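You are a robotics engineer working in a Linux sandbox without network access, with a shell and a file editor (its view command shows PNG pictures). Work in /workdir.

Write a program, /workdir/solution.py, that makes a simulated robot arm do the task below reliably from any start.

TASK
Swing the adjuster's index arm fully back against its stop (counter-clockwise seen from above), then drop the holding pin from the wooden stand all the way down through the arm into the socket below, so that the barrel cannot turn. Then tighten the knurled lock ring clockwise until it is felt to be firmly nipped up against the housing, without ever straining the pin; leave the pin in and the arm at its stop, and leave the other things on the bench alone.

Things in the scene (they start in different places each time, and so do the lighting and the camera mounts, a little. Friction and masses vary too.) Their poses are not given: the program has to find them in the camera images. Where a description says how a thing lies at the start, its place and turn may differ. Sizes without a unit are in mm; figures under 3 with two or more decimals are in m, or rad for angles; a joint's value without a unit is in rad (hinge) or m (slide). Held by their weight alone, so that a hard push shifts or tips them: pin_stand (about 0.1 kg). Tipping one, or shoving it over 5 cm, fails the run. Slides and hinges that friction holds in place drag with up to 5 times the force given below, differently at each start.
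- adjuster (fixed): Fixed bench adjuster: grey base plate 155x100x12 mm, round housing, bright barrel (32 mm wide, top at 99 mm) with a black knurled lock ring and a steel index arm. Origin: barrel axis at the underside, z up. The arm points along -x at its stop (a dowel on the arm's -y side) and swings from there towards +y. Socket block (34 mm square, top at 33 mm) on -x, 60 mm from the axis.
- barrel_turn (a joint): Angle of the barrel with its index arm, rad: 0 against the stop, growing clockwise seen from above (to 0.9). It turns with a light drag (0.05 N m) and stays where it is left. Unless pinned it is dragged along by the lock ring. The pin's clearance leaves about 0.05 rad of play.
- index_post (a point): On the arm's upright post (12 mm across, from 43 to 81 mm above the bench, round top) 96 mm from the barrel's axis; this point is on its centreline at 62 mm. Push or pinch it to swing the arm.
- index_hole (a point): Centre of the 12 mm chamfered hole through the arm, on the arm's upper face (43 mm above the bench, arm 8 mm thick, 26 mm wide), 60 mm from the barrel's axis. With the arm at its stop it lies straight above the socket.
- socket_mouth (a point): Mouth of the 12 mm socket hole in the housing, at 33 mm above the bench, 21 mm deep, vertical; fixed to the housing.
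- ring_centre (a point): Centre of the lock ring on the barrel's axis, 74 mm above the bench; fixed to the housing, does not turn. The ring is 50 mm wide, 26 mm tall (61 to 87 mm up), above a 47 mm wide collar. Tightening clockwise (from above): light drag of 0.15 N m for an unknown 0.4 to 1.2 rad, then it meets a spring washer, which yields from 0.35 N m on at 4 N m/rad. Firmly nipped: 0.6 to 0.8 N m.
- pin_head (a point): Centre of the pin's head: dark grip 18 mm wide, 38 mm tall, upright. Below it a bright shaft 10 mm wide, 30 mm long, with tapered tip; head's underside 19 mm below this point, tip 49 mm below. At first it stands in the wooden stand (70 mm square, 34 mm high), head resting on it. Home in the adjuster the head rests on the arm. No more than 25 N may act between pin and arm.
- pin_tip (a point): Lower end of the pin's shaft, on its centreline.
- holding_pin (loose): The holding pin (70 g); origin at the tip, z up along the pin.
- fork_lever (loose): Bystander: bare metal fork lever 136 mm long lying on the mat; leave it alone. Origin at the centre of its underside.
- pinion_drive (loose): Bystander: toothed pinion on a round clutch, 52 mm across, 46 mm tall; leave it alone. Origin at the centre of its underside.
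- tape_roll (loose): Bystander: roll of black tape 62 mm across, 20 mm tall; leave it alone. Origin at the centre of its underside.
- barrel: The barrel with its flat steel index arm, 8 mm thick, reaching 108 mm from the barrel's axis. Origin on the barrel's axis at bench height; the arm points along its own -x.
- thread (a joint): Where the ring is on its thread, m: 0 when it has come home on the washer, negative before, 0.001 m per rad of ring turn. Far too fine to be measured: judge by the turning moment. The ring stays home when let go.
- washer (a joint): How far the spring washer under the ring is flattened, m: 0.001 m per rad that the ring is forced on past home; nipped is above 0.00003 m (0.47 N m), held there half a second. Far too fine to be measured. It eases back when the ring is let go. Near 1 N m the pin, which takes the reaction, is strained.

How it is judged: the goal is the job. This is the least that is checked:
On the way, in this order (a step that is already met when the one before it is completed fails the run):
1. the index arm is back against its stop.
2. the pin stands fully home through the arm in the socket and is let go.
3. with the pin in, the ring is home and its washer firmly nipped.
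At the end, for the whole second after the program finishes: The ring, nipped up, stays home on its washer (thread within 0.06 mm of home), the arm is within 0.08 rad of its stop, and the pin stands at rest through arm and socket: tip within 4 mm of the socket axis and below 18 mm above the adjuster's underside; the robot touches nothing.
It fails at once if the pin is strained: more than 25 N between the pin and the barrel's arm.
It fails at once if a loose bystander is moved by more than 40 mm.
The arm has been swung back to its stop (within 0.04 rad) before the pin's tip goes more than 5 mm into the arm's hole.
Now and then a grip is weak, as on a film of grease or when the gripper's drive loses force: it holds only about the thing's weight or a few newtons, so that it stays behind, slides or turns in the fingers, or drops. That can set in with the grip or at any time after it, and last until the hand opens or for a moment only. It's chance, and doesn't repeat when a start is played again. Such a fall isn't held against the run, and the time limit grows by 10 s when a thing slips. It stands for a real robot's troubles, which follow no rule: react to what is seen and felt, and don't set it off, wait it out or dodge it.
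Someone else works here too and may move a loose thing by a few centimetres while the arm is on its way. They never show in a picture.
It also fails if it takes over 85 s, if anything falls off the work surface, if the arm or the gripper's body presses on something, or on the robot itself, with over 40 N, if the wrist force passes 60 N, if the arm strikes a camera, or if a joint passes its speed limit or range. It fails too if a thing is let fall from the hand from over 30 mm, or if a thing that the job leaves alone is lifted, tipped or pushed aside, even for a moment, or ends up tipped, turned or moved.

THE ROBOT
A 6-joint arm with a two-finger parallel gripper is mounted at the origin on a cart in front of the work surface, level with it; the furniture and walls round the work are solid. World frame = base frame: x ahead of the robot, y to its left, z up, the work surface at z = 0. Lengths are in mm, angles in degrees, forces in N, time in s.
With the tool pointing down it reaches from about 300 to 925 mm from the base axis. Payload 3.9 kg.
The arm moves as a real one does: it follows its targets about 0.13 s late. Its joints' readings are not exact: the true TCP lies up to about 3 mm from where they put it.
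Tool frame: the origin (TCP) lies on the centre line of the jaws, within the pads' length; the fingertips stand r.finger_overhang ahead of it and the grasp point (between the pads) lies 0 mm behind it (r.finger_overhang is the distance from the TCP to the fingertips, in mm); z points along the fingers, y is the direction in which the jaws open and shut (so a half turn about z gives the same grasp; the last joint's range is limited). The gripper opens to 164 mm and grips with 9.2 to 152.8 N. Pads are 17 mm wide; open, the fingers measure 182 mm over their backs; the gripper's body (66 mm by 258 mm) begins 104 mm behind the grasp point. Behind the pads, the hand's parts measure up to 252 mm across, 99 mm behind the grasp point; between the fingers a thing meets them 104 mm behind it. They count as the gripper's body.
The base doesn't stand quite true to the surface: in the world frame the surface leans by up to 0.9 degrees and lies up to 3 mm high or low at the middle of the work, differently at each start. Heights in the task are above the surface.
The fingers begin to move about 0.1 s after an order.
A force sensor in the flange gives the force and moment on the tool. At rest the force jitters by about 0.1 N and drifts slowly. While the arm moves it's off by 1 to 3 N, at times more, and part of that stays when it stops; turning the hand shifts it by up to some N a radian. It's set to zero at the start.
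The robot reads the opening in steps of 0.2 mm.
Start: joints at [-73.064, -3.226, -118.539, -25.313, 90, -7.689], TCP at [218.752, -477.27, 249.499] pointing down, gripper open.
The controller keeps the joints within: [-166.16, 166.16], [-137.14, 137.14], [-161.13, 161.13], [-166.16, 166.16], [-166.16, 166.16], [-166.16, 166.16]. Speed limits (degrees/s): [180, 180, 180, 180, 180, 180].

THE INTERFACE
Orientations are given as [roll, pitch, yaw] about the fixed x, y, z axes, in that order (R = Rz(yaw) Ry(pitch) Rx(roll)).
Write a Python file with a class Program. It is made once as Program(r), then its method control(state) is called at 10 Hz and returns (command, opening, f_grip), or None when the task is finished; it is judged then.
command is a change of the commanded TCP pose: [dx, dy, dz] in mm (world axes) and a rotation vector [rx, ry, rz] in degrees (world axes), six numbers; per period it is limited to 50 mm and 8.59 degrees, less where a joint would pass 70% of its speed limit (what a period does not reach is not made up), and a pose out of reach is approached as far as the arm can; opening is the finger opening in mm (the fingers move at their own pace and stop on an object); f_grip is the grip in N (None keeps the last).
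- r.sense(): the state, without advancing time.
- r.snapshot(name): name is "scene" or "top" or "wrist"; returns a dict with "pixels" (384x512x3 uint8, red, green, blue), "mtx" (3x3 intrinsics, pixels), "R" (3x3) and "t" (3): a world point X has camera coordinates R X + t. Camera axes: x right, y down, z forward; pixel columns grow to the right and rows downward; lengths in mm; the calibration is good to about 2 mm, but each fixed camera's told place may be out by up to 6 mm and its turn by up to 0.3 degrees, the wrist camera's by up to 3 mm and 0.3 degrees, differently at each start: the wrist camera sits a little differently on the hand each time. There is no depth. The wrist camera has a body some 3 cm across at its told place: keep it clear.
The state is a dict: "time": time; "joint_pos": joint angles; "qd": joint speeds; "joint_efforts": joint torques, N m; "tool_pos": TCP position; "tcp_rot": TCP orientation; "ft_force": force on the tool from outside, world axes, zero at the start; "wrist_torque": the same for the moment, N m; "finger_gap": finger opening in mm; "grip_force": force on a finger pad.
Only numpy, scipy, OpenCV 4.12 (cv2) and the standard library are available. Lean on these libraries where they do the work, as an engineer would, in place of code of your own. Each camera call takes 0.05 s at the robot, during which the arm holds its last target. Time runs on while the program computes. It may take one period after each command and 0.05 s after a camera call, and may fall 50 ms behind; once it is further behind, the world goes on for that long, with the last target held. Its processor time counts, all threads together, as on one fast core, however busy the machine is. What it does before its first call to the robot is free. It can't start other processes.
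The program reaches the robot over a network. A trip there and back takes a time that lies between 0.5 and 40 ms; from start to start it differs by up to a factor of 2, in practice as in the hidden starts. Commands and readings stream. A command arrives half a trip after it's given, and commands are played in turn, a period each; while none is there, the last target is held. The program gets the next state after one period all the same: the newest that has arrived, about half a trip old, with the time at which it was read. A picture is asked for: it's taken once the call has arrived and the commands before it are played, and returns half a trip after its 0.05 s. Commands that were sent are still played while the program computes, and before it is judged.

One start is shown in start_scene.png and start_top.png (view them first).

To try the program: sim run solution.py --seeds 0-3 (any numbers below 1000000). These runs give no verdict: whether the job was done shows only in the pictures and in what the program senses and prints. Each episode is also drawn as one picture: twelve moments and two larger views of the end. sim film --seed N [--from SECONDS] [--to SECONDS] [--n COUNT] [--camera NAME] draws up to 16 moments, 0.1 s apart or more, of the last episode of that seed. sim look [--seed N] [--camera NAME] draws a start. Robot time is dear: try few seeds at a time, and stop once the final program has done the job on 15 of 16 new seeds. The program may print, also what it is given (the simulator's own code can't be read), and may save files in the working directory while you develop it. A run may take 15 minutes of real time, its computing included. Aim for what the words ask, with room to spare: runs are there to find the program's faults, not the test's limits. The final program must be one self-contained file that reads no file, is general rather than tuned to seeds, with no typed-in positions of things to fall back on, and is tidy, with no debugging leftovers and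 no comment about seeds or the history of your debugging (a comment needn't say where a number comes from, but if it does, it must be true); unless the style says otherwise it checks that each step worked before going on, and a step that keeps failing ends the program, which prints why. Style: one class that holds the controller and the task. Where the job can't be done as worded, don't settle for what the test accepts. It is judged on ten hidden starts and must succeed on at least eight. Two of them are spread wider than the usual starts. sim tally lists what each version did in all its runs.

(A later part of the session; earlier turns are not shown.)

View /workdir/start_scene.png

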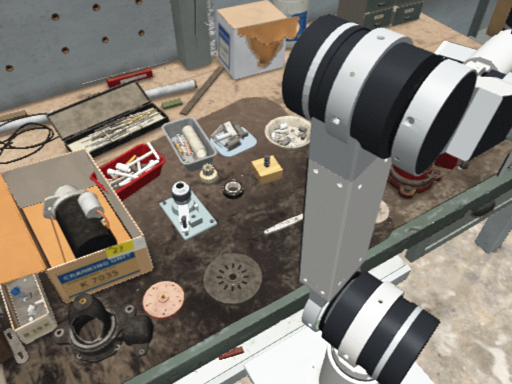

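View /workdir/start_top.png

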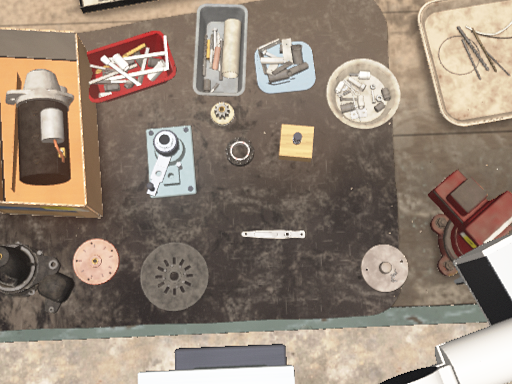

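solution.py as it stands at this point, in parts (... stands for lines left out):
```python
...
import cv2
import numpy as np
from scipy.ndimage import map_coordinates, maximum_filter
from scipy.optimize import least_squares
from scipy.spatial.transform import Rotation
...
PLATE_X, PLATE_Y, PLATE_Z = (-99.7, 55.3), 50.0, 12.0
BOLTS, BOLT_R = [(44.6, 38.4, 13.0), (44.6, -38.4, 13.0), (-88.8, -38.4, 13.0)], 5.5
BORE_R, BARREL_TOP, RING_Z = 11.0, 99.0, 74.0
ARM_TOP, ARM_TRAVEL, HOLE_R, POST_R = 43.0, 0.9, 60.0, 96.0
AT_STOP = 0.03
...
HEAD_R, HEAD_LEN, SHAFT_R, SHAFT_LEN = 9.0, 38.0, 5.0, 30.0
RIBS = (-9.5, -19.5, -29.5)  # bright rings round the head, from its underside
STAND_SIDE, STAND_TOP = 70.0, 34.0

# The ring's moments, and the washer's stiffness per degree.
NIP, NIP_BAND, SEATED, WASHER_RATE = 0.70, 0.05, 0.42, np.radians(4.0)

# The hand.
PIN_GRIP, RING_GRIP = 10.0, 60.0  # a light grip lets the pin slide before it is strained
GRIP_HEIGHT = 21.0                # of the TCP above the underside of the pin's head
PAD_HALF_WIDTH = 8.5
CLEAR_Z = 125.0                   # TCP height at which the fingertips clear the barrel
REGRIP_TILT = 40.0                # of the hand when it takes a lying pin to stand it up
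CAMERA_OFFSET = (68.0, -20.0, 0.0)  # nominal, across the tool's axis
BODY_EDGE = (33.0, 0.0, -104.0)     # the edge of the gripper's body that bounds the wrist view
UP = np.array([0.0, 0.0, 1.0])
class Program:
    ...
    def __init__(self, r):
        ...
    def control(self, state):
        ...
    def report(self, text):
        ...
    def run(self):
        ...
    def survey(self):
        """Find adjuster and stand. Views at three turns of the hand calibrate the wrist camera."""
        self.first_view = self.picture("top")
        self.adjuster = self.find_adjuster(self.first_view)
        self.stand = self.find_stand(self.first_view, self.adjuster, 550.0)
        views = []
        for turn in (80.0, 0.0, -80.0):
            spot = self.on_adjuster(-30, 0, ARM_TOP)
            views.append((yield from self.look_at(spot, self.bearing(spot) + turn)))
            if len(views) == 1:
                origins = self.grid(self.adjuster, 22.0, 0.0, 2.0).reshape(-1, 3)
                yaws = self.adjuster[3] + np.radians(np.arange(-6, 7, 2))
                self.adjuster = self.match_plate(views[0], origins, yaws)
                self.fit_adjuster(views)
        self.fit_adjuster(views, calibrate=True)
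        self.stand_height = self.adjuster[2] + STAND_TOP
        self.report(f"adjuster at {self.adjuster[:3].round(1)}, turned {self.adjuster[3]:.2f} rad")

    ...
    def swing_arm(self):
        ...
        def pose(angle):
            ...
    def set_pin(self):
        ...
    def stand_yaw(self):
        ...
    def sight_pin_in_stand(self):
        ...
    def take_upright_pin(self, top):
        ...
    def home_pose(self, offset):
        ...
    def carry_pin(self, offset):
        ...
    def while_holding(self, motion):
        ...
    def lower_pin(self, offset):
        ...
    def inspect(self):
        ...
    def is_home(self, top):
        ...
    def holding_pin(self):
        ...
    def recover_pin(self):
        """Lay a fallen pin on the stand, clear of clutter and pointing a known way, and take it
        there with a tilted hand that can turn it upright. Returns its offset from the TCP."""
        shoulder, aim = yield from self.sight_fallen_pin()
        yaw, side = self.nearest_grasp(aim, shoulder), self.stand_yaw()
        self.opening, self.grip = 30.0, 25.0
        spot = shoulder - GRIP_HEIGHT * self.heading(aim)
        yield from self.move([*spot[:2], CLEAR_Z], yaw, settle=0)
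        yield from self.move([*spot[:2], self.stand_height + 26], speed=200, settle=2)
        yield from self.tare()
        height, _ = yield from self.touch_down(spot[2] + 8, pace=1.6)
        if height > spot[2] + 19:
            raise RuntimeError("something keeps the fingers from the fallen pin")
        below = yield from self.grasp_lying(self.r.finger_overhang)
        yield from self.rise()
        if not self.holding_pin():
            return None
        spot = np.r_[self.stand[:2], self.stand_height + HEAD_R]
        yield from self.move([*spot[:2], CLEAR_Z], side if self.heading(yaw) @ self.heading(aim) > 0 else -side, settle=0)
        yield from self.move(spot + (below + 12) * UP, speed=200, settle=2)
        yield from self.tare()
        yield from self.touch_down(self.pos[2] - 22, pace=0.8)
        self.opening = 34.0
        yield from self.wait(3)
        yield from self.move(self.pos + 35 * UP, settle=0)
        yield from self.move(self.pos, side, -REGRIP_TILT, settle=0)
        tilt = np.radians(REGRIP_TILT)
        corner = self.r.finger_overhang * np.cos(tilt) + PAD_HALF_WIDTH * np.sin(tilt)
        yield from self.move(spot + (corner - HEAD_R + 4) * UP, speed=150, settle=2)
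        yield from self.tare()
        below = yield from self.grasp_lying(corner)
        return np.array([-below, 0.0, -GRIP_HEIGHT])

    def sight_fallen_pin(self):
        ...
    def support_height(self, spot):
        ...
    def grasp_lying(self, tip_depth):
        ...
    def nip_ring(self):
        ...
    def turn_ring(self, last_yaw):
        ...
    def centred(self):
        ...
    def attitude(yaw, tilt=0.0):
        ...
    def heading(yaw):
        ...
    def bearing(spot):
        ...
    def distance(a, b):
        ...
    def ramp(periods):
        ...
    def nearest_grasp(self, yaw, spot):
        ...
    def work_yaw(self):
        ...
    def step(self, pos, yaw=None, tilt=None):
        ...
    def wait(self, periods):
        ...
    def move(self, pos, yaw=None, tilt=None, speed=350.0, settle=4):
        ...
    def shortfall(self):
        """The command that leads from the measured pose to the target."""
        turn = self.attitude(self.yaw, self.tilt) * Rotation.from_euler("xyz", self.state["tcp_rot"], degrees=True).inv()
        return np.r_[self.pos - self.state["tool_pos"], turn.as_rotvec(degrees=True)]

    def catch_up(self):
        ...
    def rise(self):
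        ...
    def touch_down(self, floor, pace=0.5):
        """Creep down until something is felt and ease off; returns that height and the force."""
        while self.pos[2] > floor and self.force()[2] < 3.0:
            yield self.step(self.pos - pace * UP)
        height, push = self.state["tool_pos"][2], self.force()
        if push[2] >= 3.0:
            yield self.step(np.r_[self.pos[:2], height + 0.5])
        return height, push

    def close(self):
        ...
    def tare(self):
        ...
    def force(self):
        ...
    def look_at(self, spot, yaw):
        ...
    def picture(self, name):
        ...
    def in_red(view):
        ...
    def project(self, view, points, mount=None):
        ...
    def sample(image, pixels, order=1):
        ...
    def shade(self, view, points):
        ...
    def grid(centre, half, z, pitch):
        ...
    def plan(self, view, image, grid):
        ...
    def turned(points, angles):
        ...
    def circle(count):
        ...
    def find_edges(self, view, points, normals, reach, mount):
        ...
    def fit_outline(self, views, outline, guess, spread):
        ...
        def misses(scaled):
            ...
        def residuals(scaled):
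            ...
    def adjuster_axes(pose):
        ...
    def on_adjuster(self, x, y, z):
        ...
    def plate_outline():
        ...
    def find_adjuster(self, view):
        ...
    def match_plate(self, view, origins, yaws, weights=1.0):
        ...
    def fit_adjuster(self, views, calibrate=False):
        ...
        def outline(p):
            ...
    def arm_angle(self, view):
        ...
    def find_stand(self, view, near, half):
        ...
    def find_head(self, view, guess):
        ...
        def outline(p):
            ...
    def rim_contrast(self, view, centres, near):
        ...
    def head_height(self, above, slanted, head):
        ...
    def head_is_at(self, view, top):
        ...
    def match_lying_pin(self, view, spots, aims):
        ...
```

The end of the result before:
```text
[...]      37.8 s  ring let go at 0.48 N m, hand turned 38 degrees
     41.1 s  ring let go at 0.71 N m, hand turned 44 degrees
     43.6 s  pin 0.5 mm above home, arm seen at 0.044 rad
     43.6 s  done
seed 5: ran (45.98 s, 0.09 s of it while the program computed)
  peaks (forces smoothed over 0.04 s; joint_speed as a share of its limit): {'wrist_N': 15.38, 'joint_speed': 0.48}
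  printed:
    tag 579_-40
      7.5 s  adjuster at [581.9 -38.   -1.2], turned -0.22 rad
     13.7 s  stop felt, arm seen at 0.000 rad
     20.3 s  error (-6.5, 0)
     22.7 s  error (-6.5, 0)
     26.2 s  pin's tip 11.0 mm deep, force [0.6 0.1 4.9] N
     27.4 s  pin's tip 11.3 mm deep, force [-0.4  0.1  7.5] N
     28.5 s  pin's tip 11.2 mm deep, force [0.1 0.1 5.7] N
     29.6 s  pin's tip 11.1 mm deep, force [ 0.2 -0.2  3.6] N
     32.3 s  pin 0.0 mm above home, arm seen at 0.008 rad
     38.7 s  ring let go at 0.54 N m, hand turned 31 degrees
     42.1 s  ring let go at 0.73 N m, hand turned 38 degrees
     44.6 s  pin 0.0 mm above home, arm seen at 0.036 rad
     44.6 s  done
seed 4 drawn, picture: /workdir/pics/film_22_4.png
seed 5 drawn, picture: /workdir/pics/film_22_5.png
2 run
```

```bash
cd /workdir; sed -i 's/# a light grip lets the pin slide before it is strained/# a light grip limits the force that can reach the pin/' solution.py; python3 -m pyflakes solution.py 2>&1|head; awk 'length>120{print FILENAME": "FNR": "length}' solution.py; sed -n 128,260p solution.py; sim run solution.py --seeds 200-207
```

```text
solution.py: 294: 122
solution.py: 454: 121
            view = yield from self.look_at(self.on_adjuster(-HOLE_R, 0, ARM_TOP), self.work_yaw())
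            self.fit_adjuster([view])
            seen = self.arm_angle(view)
            self.report(f"stop {'felt' if felt else 'not felt'}, arm seen at {seen:.3f} rad")
            if felt and abs(seen) < AT_STOP:
                return
        raise RuntimeError("the index arm does not stay against its stop")

    # ------------------------------------------------------------------- pin

    def set_pin(self):
        """Bring the pin home from wherever it is: the stand, the bench or part-way in the arm."""
        top, left_at = None, self.stand  # the top of an upright pin; where the hand last had it
        for _ in range(5):
            if top is None and self.distance(left_at, self.stand) < 60:
                top = yield from self.sight_pin_in_stand()
            if top is None:
                offset = yield from self.recover_pin()
            else:
                offset = yield from self.take_upright_pin(top)
            yield from self.while_holding(self.carry_pin(offset))
            if self.holding_pin():
                yield from self.lower_pin(offset)
            else:
                self.report("the pin is not in the hand")
                yield from self.rise()
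            top, angle, left_at = None, 0.0, self.pos
            if self.distance(left_at, self.on_adjuster(-HOLE_R, 0, 0)) < 40:
                top, angle = yield from self.inspect()
            if self.is_home(top):
                return
            if top is None and abs(angle) > AT_STOP:
                yield from self.swing_arm()
        raise RuntimeError("the pin could not be set")

    def stand_yaw(self):
        """The gripper's long body lies fore and aft at the stand: the tall things on the
        bench are to the left and right."""
        return 90.0 if self.stand[1] > self.adjuster[1] else -90.0

    def sight_pin_in_stand(self):
        """The top of the pin's head, with the hand above it, or None if the stand is empty."""
        self.opening = 56.0
        empty = 0
        for _ in range(6):
            above = yield from self.look_at(self.stand, self.stand_yaw())
            expected, self.stand = self.stand, self.find_stand(above, self.stand, 150.0)
            if self.distance(self.stand, expected) > 18:
                continue
            head = self.find_head(above, self.stand + HEAD_LEN * UP)
            if head is None:
                empty += 1
                if empty == 2:
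                    return None
                continue
            yield from self.move([*head[:2], CLEAR_Z])
            top = self.head_height(above, self.picture("wrist"), head)
            if top is not None and abs(top[2] - head[2]) < 11:
                self.stand_height = top[2] - HEAD_LEN
                return top
        raise RuntimeError("the pin in the stand could not be measured")

    def take_upright_pin(self, top):
        """Returns where the underside of the head is from the TCP."""
        self.opening, self.grip = 56.0, PIN_GRIP
        yield from self.move([*top[:2], CLEAR_Z], settle=0)
        yield from self.move(top + 22 * UP, speed=150, settle=3)
        if self.head_is_at(self.picture("wrist"), top):
            yield from self.move(top + (GRIP_HEIGHT - HEAD_LEN) * UP, speed=150, settle=2)
            yield from self.close()
        yield from self.move([*self.pos[:2], CLEAR_Z], speed=120, settle=2)
        return -GRIP_HEIGHT * UP

    def home_pose(self, offset):
        """The hand's place and yaw with the pin home. Offset: from the TCP to the underside
        of the head, in level axes that turn with the hand. A tilted hand leans to the side."""
        yaw = self.work_yaw() + (self.stand_yaw() if self.tilt else 0.0)
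        hole = self.on_adjuster(-HOLE_R, 0, ARM_TOP)
        return hole - Rotation.from_euler("z", yaw, degrees=True).apply(offset), yaw

    def carry_pin(self, offset):
        """Bring the tip just above the hole, going high if the ring or the post is in the way."""
        home, yaw = self.home_pose(offset)
        path = np.linspace(self.pos, home, 100)
        blocked = any(self.distance(path, self.on_adjuster(x, 0, RING_Z)).min() < gap
                      for x, gap in ((0.0, 48.0), (-POST_R, 26.0)))
        if blocked or self.tilt:
            yield from self.move([*self.pos[:2], CLEAR_Z + 45], settle=0)
        yield from self.move([*home[:2], self.pos[2]], yaw, 90.0 - REGRIP_TILT if self.tilt else 0.0, settle=0)
        self.grip = PIN_GRIP
        yield from self.move(home + (SHAFT_LEN + 6) * UP, speed=120)

    def while_holding(self, motion):
        """Run a motion, but break it off if the pin leaves the hand."""
        while self.holding_pin():
            command = next(motion, None)
            if command is None:
                return
            yield command

    def lower_pin(self, offset):
        """Feel the pin down through arm and socket, and let it drop the last few mm."""
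        home, yaw = self.home_pose(offset)
        yield from self.tare()
        # The pads fix the pin across the jaws, so a missed hole is sought along them.
        search = [home + along * self.heading(yaw) for along in (3, -3, 6, -6, 9, -9)]
        nudges = 3
        while True:
            height, push = yield from self.touch_down(home[2] + 3, pace=0.6)
            depth = SHAFT_LEN - (height - home[2])
            self.report(f"pin's tip {depth:.1f} mm deep, force {push.round(1)} N")
            if depth > 12 or nudges == 0 or not self.holding_pin():
                break
            if depth > 3:
                nudges -= 1
                spot = self.pos[:2] + push[:2] / max(np.linalg.norm(push[:2]), 1.0)
                yield from self.move([*spot, self.pos[2] + 1], settle=3)
            elif search:
                yield from self.move(self.pos + 3 * UP, settle=0)
                yield from self.move([*search.pop(0)[:2], self.pos[2]], settle=2)
            else:
                raise RuntimeError("the pin does not find the hole")
        self.opening = 30.0
        yield from self.wait(6)
        yield from self.rise()

    def inspect(self):
        """The top of the pin's head (None if it isn't in the arm) and the arm's angle."""
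        seated = self.on_adjuster(-HOLE_R, 0, ARM_TOP + HEAD_LEN)
        self.opening = 56.0
        yield from self.move([*seated[:2], CLEAR_Z], self.work_yaw(), 0.0)
        slanted = self.picture("wrist")
        above = yield from self.look_at(seated, self.work_yaw())
seed 200: ran (45.17 s, 0.1 s of it while the program computed)
  peaks (forces smoothed over 0.04 s; joint_speed as a share of its limit): {'wrist_N': 14.92, 'joint_speed': 0.48}
  printed:
      7.8 s  adjuster at [613.   96.3   0.7], turned -0.32 rad
     14.0 s  stop felt, arm seen at 0.000 rad
     28.6 s  pin's tip 26.6 mm deep, force [ 0.  -0.4  0.2] N
     31.3 s  pin 0.5 mm above home, arm seen at 0.000 rad
     37.9 s  ring let go at 0.48 N m, hand turned 34 degrees
     41.3 s  ring let go at 0.71 N m, hand turned 40 degrees
     43.8 s  pin 1.5 mm above home, arm seen at 0.044 rad
     43.8 s  done
seed 201: ran (49.92 s, 0.09 s of it while the program computed)
  peaks (forces smoothed over 0.04 s; joint_speed as a share of its limit): {'wrist_N': 18.65, 'joint_speed': 0.48}
  printed:
      7.8 s  adjuster at [608.7  92.1  -1.2], turned 0.08 rad
     14.0 s  stop felt, arm seen at 0.000 rad
     29.8 s  pin's tip 26.2 mm deep, force [-0.2  0.   0.3] N
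     32.4 s  pin 0.0 mm above home, arm seen at 0.000 rad
     42.4 s  ring let go at 0.47 N m, hand turned 74 degrees
     45.8 s  ring let go at 0.71 N m, hand turned 80 degrees
     48.5 s  pin 1.0 mm above home, arm seen at 0.048 rad
     48.5 s  done
seed 202: ran (48.03 s, 0.08 s of it while the program computed)
  peaks (forces smoothed over 0.04 s; joint_speed as a share of its limit): {'wrist_N': 23.72, 'joint_speed': 0.48}
  printed:
      7.4 s  adjuster at [566.  -74.5  -3. ], turned 0.18 rad
     13.9 s  stop felt, arm seen at 0.000 rad
     29.5 s  pin's tip 26.2 mm deep, force [-0.5  0.3 -0.1] N
     32.2 s  pin 1.5 mm above home, arm seen at 0.004 rad
     40.8 s  ring let go at 0.40 N m, hand turned 58 degrees
     44.2 s  ring let go at 0.71 N m, hand turned 64 degrees
     46.6 s  pin 1.0 mm above home, arm seen at 0.048 rad
     46.6 s  done
seed 203: ran (45.06 s, 0.1 s of it while the program computed)
  peaks (forces smoothed over 0.04 s; joint_speed as a share of its limit): {'wrist_N': 10.73, 'joint_speed': 0.48}
  printed:
      7.7 s  adjuster at [ 6.309e+02  2.420e+01 -6.000e-01], turned -0.27 rad
     13.8 s  stop felt, arm seen at 0.000 rad
     28.5 s  pin's tip 26.1 mm deep, force [-0.3  0.3 -0.3] N
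     31.2 s  pin 0.0 mm above home, arm seen at 0.000 rad
     37.9 s  ring let go at 0.41 N m, hand turned 35 degrees
     41.2 s  ring let go at 0.67 N m, hand turned 41 degrees
     43.7 s  pin 1.0 mm above home, arm seen at 0.044 rad
     43.7 s  done
seed 204: ran (47.68 s, 0.09 s of it while the program computed)
  peaks (forces smoothed over 0.04 s; joint_speed as a share of its limit): {'wrist_N': 12.06, 'joint_speed': 0.48}
  printed:
      7.6 s  adjuster at [642.9   8.6   1.3], turned -0.28 rad
     13.8 s  stop felt, arm seen at 0.000 rad
     28.4 s  pin's tip 26.2 mm deep, force [0.1 0.6 0.3] N
     31.1 s  pin 0.5 mm above home, arm seen at 0.000 rad
     40.3 s  ring let go at 0.44 N m, hand turned 65 degrees
     43.7 s  ring let go at 0.71 N m, hand turned 71 degrees
     46.3 s  pin 1.0 mm above home, arm seen at 0.048 rad
     46.3 s  done
seed 205: ran (45.24 s, 0.17 s of it while the program computed)
  peaks (forces smoothed over 0.04 s; joint_speed as a share of its limit): {'wrist_N': 10.93, 'joint_speed': 0.48}
  printed:
      7.7 s  adjuster at [636.1  -4.7   1.7], turned -0.32 rad
     14.0 s  stop felt, arm seen at 0.004 rad
     28.7 s  pin's tip 26.5 mm deep, force [ 0.  -0.3  0.4] N
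     31.4 s  pin 1.0 mm above home, arm seen at 0.000 rad
     38.1 s  ring let go at 0.40 N m, hand turned 35 degrees
     41.4 s  ring let go at 0.69 N m, hand turned 41 degrees
     43.9 s  pin 0.0 mm above home, arm seen at 0.044 rad
     43.9 s  done
seed 206: ran (47.95 s, 0.12 s of it while the program computed)
  peaks (forces smoothed over 0.04 s; joint_speed as a share of its limit): {'wrist_N': 16.01, 'joint_speed': 0.49}
  printed:
      7.4 s  adjuster at [526.8 -81.4  -3.1], turned -0.18 rad
     13.5 s  stop felt, arm seen at 0.000 rad
     28.4 s  pin's tip 26.3 mm deep, force [-0.1 -0.3  0.8] N
     31.1 s  pin 0.5 mm above home, arm seen at 0.000 rad
     40.7 s  ring let go at 0.40 N m, hand turned 70 degrees
     44.0 s  ring let go at 0.72 N m, hand turned 75 degrees
     46.6 s  pin 0.5 mm above home, arm seen at 0.048 rad
     46.6 s  done
seed 207: ran (47.03 s, 0.08 s of it while the program computed)
  peaks (forces smoothed over 0.04 s; joint_speed as a share of its limit): {'wrist_N': 23.34, 'joint_speed': 0.48}
  printed:
      7.4 s  adjuster at [ 577.4 -105.1    1.7], turned 0.07 rad
     13.9 s  stop felt, arm seen at 0.004 rad
     29.3 s  pin's tip 26.2 mm deep, force [-0.8  0.6 -0.1] N
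     32.0 s  pin 0.0 mm above home, arm seen at 0.004 rad
     39.9 s  ring let go at 0.41 N m, hand turned 49 degrees
     43.2 s  ring let go at 0.67 N m, hand turned 55 degrees
     45.6 s  pin 0.0 mm above home, arm seen at 0.048 rad
     45.6 s  done
seed 200 drawn, picture: /workdir/pics/film_30_200.png
seed 201 drawn, picture: /workdir/pics/film_30_201.png
seed 202 drawn, picture: /workdir/pics/film_30_202.png
seed 203 drawn, picture: /workdir/pics/film_30_203.png
seed 204 drawn, picture: /workdir/pics/film_30_204.png
seed 205 drawn, picture: /workdir/pics/film_30_205.png
seed 206 drawn, picture: /workdir/pics/film_30_206.png
seed 207 drawn, picture: /workdir/pics/film_30_207.png
8 run
```

```bash
cd /workdir; cat > ed5.py <<'E'
s=open('solution.py').read()
def rep(a,b):
    global s
    assert s.count(a)==1,a
    s=s.replace(a,b)
rep('''        """Creep down until something is felt and ease off; returns that height and the force."""
        while self.pos[2] > floor and self.force()[2] < 3.0:
''','''        """Creep down until something is felt and ease off; returns that height and the force.
        It also stops if the pin leaves the hand."""
        carrying = self.holding_pin()
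        while self.pos[2] > floor and self.force()[2] < 3.0 and self.holding_pin() == carrying:
''')
rep('''        self.report(f"adjuster at {self.adjuster[:3].round(1)}, turned {self.adjuster[3]:.2f} rad")''',
'''        self.report("adjuster at {:.1f}, {:.1f}, {:.1f}, turned {:.2f} rad".format(*self.adjuster))''')
rep('''        yield from self.move([*spot[:2], CLEAR_Z], side if self.heading(yaw) @ self.heading(aim) > 0 else -side, settle=0)
''','''        tip_ahead = self.heading(yaw) @ self.heading(aim) > 0
        yield from self.move([*spot[:2], CLEAR_Z], side if tip_ahead else -side, settle=0)
''')
rep('''        turn = self.attitude(self.yaw, self.tilt) * Rotation.from_euler("xyz", self.state["tcp_rot"], degrees=True).inv()
''','''        measured = Rotation.from_euler("xyz", self.state["tcp_rot"], degrees=True)
        turn = self.attitude(self.yaw, self.tilt) * measured.inv()
''')
open('solution.py','w').write(s)
E
python3 ed5.py; sim run solution.py --seeds 300-307 | grep -v drawn; sim run solution.py --seeds 308-315 | grep -v "printed:"
```

```text
seed 300: ran (44.76 s, 0.1 s of it while the program computed)
  peaks (forces smoothed over 0.04 s; joint_speed as a share of its limit): {'wrist_N': 14.64, 'joint_speed': 0.49}
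  printed:
      7.5 s  adjuster at 530.4, -37.8, -0.5, turned -0.26 rad
     13.7 s  stop felt, arm seen at 0.004 rad
     28.4 s  pin's tip 26.3 mm deep, force [ 0.3  0.7 -0.4] N
     31.1 s  pin 0.5 mm above home, arm seen at 0.000 rad
     37.6 s  ring let go at 0.45 N m, hand turned 32 degrees
     40.9 s  ring let go at 0.70 N m, hand turned 39 degrees
     43.4 s  pin 1.0 mm above home, arm seen at 0.044 rad
     43.4 s  done
seed 301: ran (48.93 s, 0.09 s of it while the program computed)
  peaks (forces smoothed over 0.04 s; joint_speed as a share of its limit): {'wrist_N': 25.2, 'joint_speed': 0.48}
  printed:
      7.4 s  adjuster at 620.8, -114.8, -4.0, turned 0.42 rad
     14.3 s  stop felt, arm seen at 0.000 rad
     31.6 s  pin's tip 26.6 mm deep, force [ 0.  -0.3 -0.1] N
     34.3 s  pin 1.5 mm above home, arm seen at 0.000 rad
     41.8 s  ring let go at 0.47 N m, hand turned 44 degrees
     45.1 s  ring let go at 0.69 N m, hand turned 50 degrees
     47.5 s  pin 1.0 mm above home, arm seen at 0.044 rad
     47.5 s  done
seed 302: ran (48.81 s, 0.08 s of it while the program computed)
  peaks (forces smoothed over 0.04 s; joint_speed as a share of its limit): {'wrist_N': 21.18, 'joint_speed': 0.49}
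  printed:
      7.5 s  adjuster at 546.6, -53.9, -0.3, turned 0.05 rad
     13.9 s  stop felt, arm seen at 0.000 rad
     29.4 s  pin's tip 26.2 mm deep, force [ 0.2 -0.5 -0.2] N
     32.0 s  pin 1.0 mm above home, arm seen at 0.000 rad
     41.5 s  ring let go at 0.45 N m, hand turned 68 degrees
     44.8 s  ring let go at 0.68 N m, hand turned 74 degrees
     47.4 s  pin 1.0 mm above home, arm seen at 0.044 rad
     47.4 s  done
seed 303: ran (45.97 s, 0.12 s of it while the program computed)
  peaks (forces smoothed over 0.04 s; joint_speed as a share of its limit): {'wrist_N': 18.88, 'joint_speed': 0.48}
  printed:
      7.3 s  adjuster at 576.4, -144.1, -0.9, turned -0.23 rad
     13.6 s  stop felt, arm seen at 0.000 rad
     28.4 s  pin's tip 26.3 mm deep, force [-0.3  0.  -0.3] N
     31.1 s  pin 1.0 mm above home, arm seen at 0.000 rad
     38.8 s  ring let go at 0.39 N m, hand turned 48 degrees
     42.1 s  ring let go at 0.69 N m, hand turned 54 degrees
     44.6 s  pin 1.0 mm above home, arm seen at 0.044 rad
     44.6 s  done
seed 304: ran (49.54 s, 0.06 s of it while the program computed)
  peaks (forces smoothed over 0.04 s; joint_speed as a share of its limit): {'wrist_N': 22.86, 'joint_speed': 0.48}
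  printed:
      7.5 s  adjuster at 569.4, -39.1, -0.6, turned 0.12 rad
     14.0 s  stop felt, arm seen at 0.000 rad
     29.7 s  pin's tip 26.5 mm deep, force [0.1 0.3 0. ] N
     32.4 s  pin -1.0 mm above home, arm seen at 0.000 rad
     42.2 s  ring let go at 0.46 N m, hand turned 72 degrees
     45.5 s  ring let go at 0.68 N m, hand turned 78 degrees
     48.1 s  pin 0.5 mm above home, arm seen at 0.048 rad
     48.1 s  done
seed 305: ran (49.33 s, 0.08 s of it while the program computed)
  peaks (forces smoothed over 0.04 s; joint_speed as a share of its limit): {'wrist_N': 21.65, 'joint_speed': 0.49}
  printed:
      7.4 s  adjuster at 551.4, -94.3, -2.7, turned 0.05 rad
     13.8 s  stop felt, arm seen at 0.004 rad
     29.3 s  pin's tip 26.3 mm deep, force [-0.8 -0.5  0.5] N
     32.0 s  pin 0.0 mm above home, arm seen at 0.004 rad
     42.0 s  ring let go at 0.51 N m, hand turned 74 degrees
     45.3 s  ring let go at 0.70 N m, hand turned 80 degrees
     48.0 s  pin 0.5 mm above home, arm seen at 0.048 rad
     48.0 s  done
seed 306: ran (51.1 s, 0.16 s of it while the program computed)
  peaks (forces smoothed over 0.04 s; joint_speed as a share of its limit): {'wrist_N': 23.44, 'joint_speed': 0.48}
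  printed:
      7.7 s  adjuster at 627.5, -9.7, 1.6, turned 0.35 rad
     14.3 s  stop felt, arm seen at 0.000 rad
     31.4 s  pin's tip 26.6 mm deep, force [ 0.  -0.1  0.3] N
     34.1 s  pin 0.0 mm above home, arm seen at 0.000 rad
     43.8 s  ring let go at 0.55 N m, hand turned 71 degrees
     47.0 s  ring let go at 0.68 N m, hand turned 76 degrees
     49.7 s  pin 0.0 mm above home, arm seen at 0.048 rad
     49.7 s  done
seed 307: ran (50.22 s, 0.08 s of it while the program computed)
  peaks (forces smoothed over 0.04 s; joint_speed as a share of its limit): {'wrist_N': 20.36, 'joint_speed': 0.48}
  printed:
      7.4 s  adjuster at 610.5, -83.2, -0.8, turned 0.40 rad
     14.2 s  stop felt, arm seen at -0.004 rad
     30.4 s  pin's tip 26.3 mm deep, force [ 0.2  0.2 -0.3] N
     33.1 s  pin -1.0 mm above home, arm seen at 0.000 rad
     42.8 s  ring let go at 0.52 N m, hand turned 71 degrees
     46.2 s  ring let go at 0.71 N m, hand turned 77 degrees
     48.8 s  pin -0.5 mm above home, arm seen at 0.044 rad
     48.8 s  done
8 run
seed 308: ran (47.25 s, 0.12 s of it while the program computed)
  peaks (forces smoothed over 0.04 s; joint_speed as a share of its limit): {'wrist_N': 20.96, 'joint_speed': 0.49}
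      7.4 s  adjuster at 514.9, -84.8, -0.9, turned -0.00 rad
     13.8 s  stop felt, arm seen at 0.000 rad
     29.1 s  pin's tip 26.2 mm deep, force [ 0.1 -0.5  0. ] N
     31.8 s  pin 0.0 mm above home, arm seen at 0.000 rad
     40.1 s  ring let go at 0.49 N m, hand turned 54 degrees
     43.4 s  ring let go at 0.68 N m, hand turned 59 degrees
     45.9 s  pin 0.0 mm above home, arm seen at 0.044 rad
     45.9 s  done
seed 309: ran (46.96 s, 0.09 s of it while the program computed)
  peaks (forces smoothed over 0.04 s; joint_speed as a share of its limit): {'wrist_N': 22.81, 'joint_speed': 0.48}
      7.5 s  adjuster at 625.8, -46.7, -1.5, turned 0.11 rad
     14.0 s  stop felt, arm seen at 0.000 rad
     29.4 s  pin's tip 26.6 mm deep, force [0.6 0.  0.2] N
     32.1 s  pin 2.0 mm above home, arm seen at 0.000 rad
     39.8 s  ring let go at 0.50 N m, hand turned 47 degrees
     43.1 s  ring let go at 0.69 N m, hand turned 53 degrees
     45.6 s  pin 2.0 mm above home, arm seen at 0.048 rad
     45.6 s  done
seed 310: ran (48.53 s, 0.09 s of it while the program computed)
  peaks (forces smoothed over 0.04 s; joint_speed as a share of its limit): {'wrist_N': 20.21, 'joint_speed': 0.48}
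      7.7 s  adjuster at 644.5, 51.6, -3.7, turned 0.18 rad
     14.1 s  stop felt, arm seen at 0.004 rad
     29.8 s  pin's tip 26.3 mm deep, force [-1.1  0.3  0.2] N
     32.4 s  pin -0.5 mm above home, arm seen at 0.004 rad
     41.4 s  ring let go at 0.65 N m, hand turned 62 degrees
     44.7 s  ring let go at 0.70 N m, hand turned 68 degrees
     47.2 s  pin -0.5 mm above home, arm seen at 0.048 rad
     47.2 s  done
seed 311: ran (49.16 s, 0.07 s of it while the program computed)
  peaks (forces smoothed over 0.04 s; joint_speed as a share of its limit): {'wrist_N': 20.39, 'joint_speed': 0.48}
      7.7 s  adjuster at 647.0, 64.5, -1.5, turned 0.19 rad
     14.0 s  stop felt, arm seen at 0.000 rad
     29.7 s  pin's tip 26.3 mm deep, force [-1.2 -0.2  0.2] N
     32.4 s  pin 1.0 mm above home, arm seen at 0.004 rad
     41.9 s  ring let go at 0.37 N m, hand turned 68 degrees
     45.2 s  ring let go at 0.70 N m, hand turned 74 degrees
     47.8 s  pin 1.0 mm above home, arm seen at 0.044 rad
     47.8 s  done
seed 312: ran (47.55 s, 0.19 s of it while the program computed)
  peaks (forces smoothed over 0.04 s; joint_speed as a share of its limit): {'wrist_N': 12.6, 'joint_speed': 0.49}
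      7.4 s  adjuster at 516.8, -126.6, -0.0, turned -0.48 rad
     13.6 s  stop felt, arm seen at 0.000 rad
     29.0 s  pin's tip 26.3 mm deep, force [-0.1 -0.4 -0.4] N
     31.7 s  pin 0.0 mm above home, arm seen at 0.000 rad
     40.4 s  ring let go at 0.42 N m, hand turned 59 degrees
     43.7 s  ring let go at 0.70 N m, hand turned 65 degrees
     46.2 s  pin 0.0 mm above home, arm seen at 0.048 rad
     46.2 s  done
seed 313: ran (45.32 s, 0.08 s of it while the program computed)
  peaks (forces smoothed over 0.04 s; joint_speed as a share of its limit): {'wrist_N': 15.42, 'joint_speed': 0.48}
      7.6 s  adjuster at 637.9, -39.5, 0.3, turned -0.10 rad
     13.8 s  stop felt, arm seen at 0.000 rad
     29.0 s  pin's tip 26.2 mm deep, force [ 0.4 -0.3  0.2] N
     31.6 s  pin 0.0 mm above home, arm seen at 0.000 rad
     38.0 s  ring let go at 0.51 N m, hand turned 31 degrees
     41.4 s  ring let go at 0.69 N m, hand turned 37 degrees
     43.9 s  pin 1.0 mm above home, arm seen at 0.044 rad
     43.9 s  done
seed 314: ran (46.33 s, 0.06 s of it while the program computed)
  peaks (forces smoothed over 0.04 s; joint_speed as a share of its limit): {'wrist_N': 17.29, 'joint_speed': 0.48}
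      7.8 s  adjuster at 583.5, 88.7, 0.3, turned 0.06 rad
     13.9 s  stop felt, arm seen at 0.000 rad
     29.4 s  pin's tip 26.2 mm deep, force [0.1 0.1 0.3] N
     32.1 s  pin 0.5 mm above home, arm seen at 0.000 rad
     39.1 s  ring let go at 0.48 N m, hand turned 38 degrees
     42.5 s  ring let go at 0.71 N m, hand turned 45 degrees
     44.9 s  pin 0.5 mm above home, arm seen at 0.044 rad
     44.9 s  done
seed 315: ran (49.06 s, 0.12 s of it while the program computed)
  peaks (forces smoothed over 0.04 s; joint_speed as a share of its limit): {'wrist_N': 17.06, 'joint_speed': 0.48}
      7.8 s  adjuster at 607.4, 119.7, 0.7, turned 0.23 rad
     14.2 s  stop felt, arm seen at 0.000 rad
     30.0 s  pin's tip 26.5 mm deep, force [-0.5  0.2  0.6] N
     32.7 s  pin 2.0 mm above home, arm seen at 0.000 rad
     41.8 s  ring let go at 0.49 N m, hand turned 64 degrees
     45.2 s  ring let go at 0.69 N m, hand turned 69 degrees
     47.7 s  pin 2.0 mm above home, arm seen at 0.048 rad
     47.7 s  done
seed 308 drawn, picture: /workdir/pics/film_46_308.png
seed 309 drawn, picture: /workdir/pics/film_46_309.png
seed 310 drawn, picture: /workdir/pics/film_46_310.png
seed 311 drawn, picture: /workdir/pics/film_46_311.png
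seed 312 drawn, picture: /workdir/pics/film_46_312.png
seed 313 drawn, picture: /workdir/pics/film_46_313.png
seed 314 drawn, picture: /workdir/pics/film_46_314.png
seed 315 drawn, picture: /workdir/pics/film_46_315.png
8 run
```

```bash
cd /workdir; python3 - <<'E'
import cv2,glob,numpy as np
o=[]
for s in range(300,316):
    im=cv2.imread(glob.glob(f'pics/film_*_{s}.png')[0]); o.append(cv2.putText(cv2.resize(im[675:955,80:560],(480,280)),str(s),(5,25),0,.8,(0,255,255),2))
cv2.imwrite('m.png',np.vstack([np.hstack(o[i:i+4]) for i in range(0,16,4)]))
E
sim tally | tail -30; grep -n "seed\|pickle\|open(" solution.py; wc -l solution.py
```

View /workdir/m.png

```text
version 1, p0.py: 1 runs, on seeds 1; peak wrist force 0 N, highest fall 0 mm, largest shift of a thing to be left alone 0 mm
version 2, p1.py: 1 runs, on seeds 1; peak wrist force 3 N, highest fall 0 mm, largest shift of a thing to be left alone 0 mm
version 3, dev.py: 1 runs, on seeds 1; peak wrist force 28 N, highest fall 0 mm, largest shift of a thing to be left alone 0 mm
version 4, dev.py: 6 runs, on seeds 2-7; peak wrist force 19 N, highest fall 0 mm, largest shift of a thing to be left alone 0 mm
version 5, dev.py: 3 runs, on seeds 8-10; peak wrist force 2 N, highest fall 70 mm, largest shift of a thing to be left alone 0 mm
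version 6, dev.py: 2 runs, on seeds 11-12; peak wrist force 65 N, highest fall 51 mm, largest shift of a thing to be left alone 3 mm
version 7, dev.py: 2 runs, on seeds 11-12; peak wrist force 27 N, highest fall 43 mm, largest shift of a thing to be left alone 0 mm
version 8, dev.py: 4 runs, on seeds 11-14; peak wrist force 60 N, highest fall 100 mm, largest shift of a thing to be left alone 1 mm
version 9, dev.py: 2 runs, on seeds 4-5; peak wrist force 15 N, highest fall 5 mm, largest shift of a thing to be left alone 0 mm
version 10, solution.py: 8 runs, on seeds 200-207; peak wrist force 24 N, highest fall 2 mm, largest shift of a thing to be left alone 0 mm
version 11, solution.py as it stands: 16 runs, on seeds 300-315; peak wrist force 25 N, highest fall 2 mm, largest shift of a thing to be left alone 0 mm
737 solution.py
```

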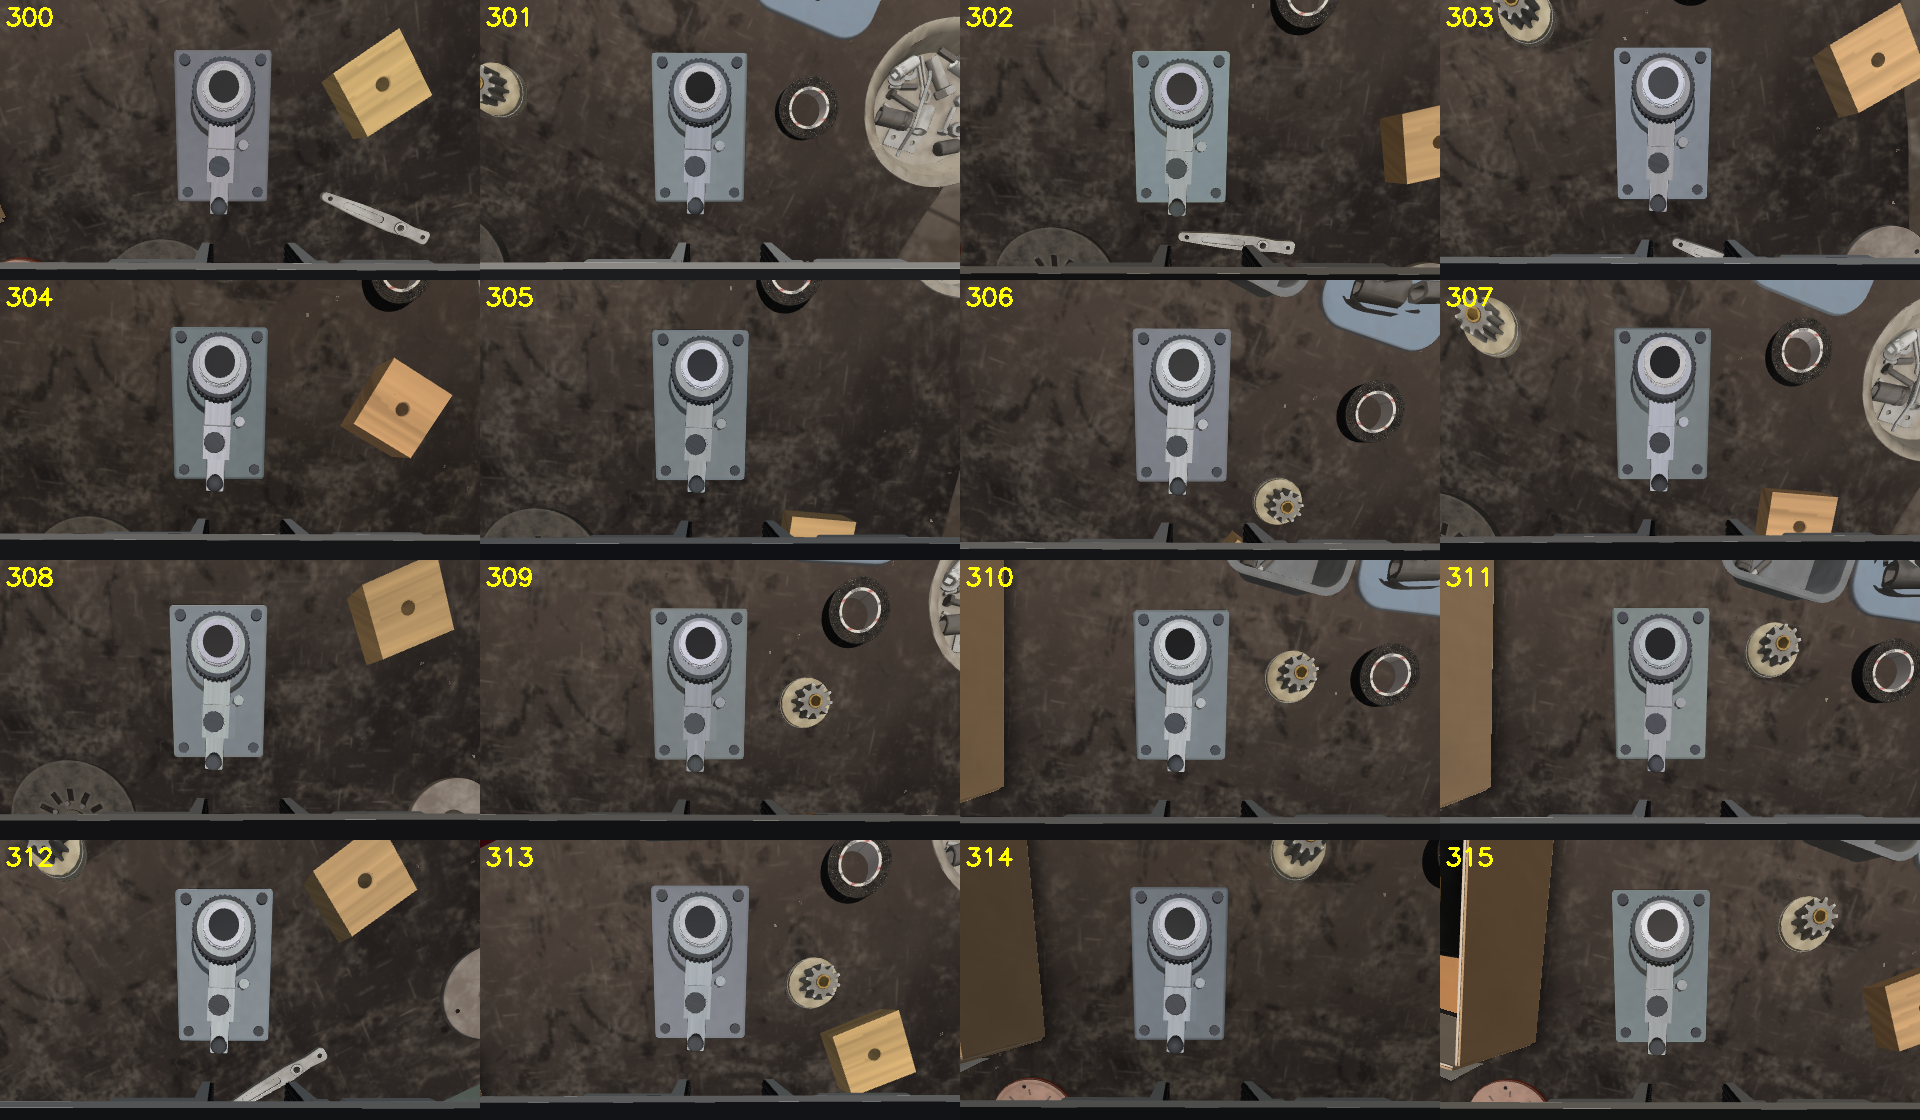

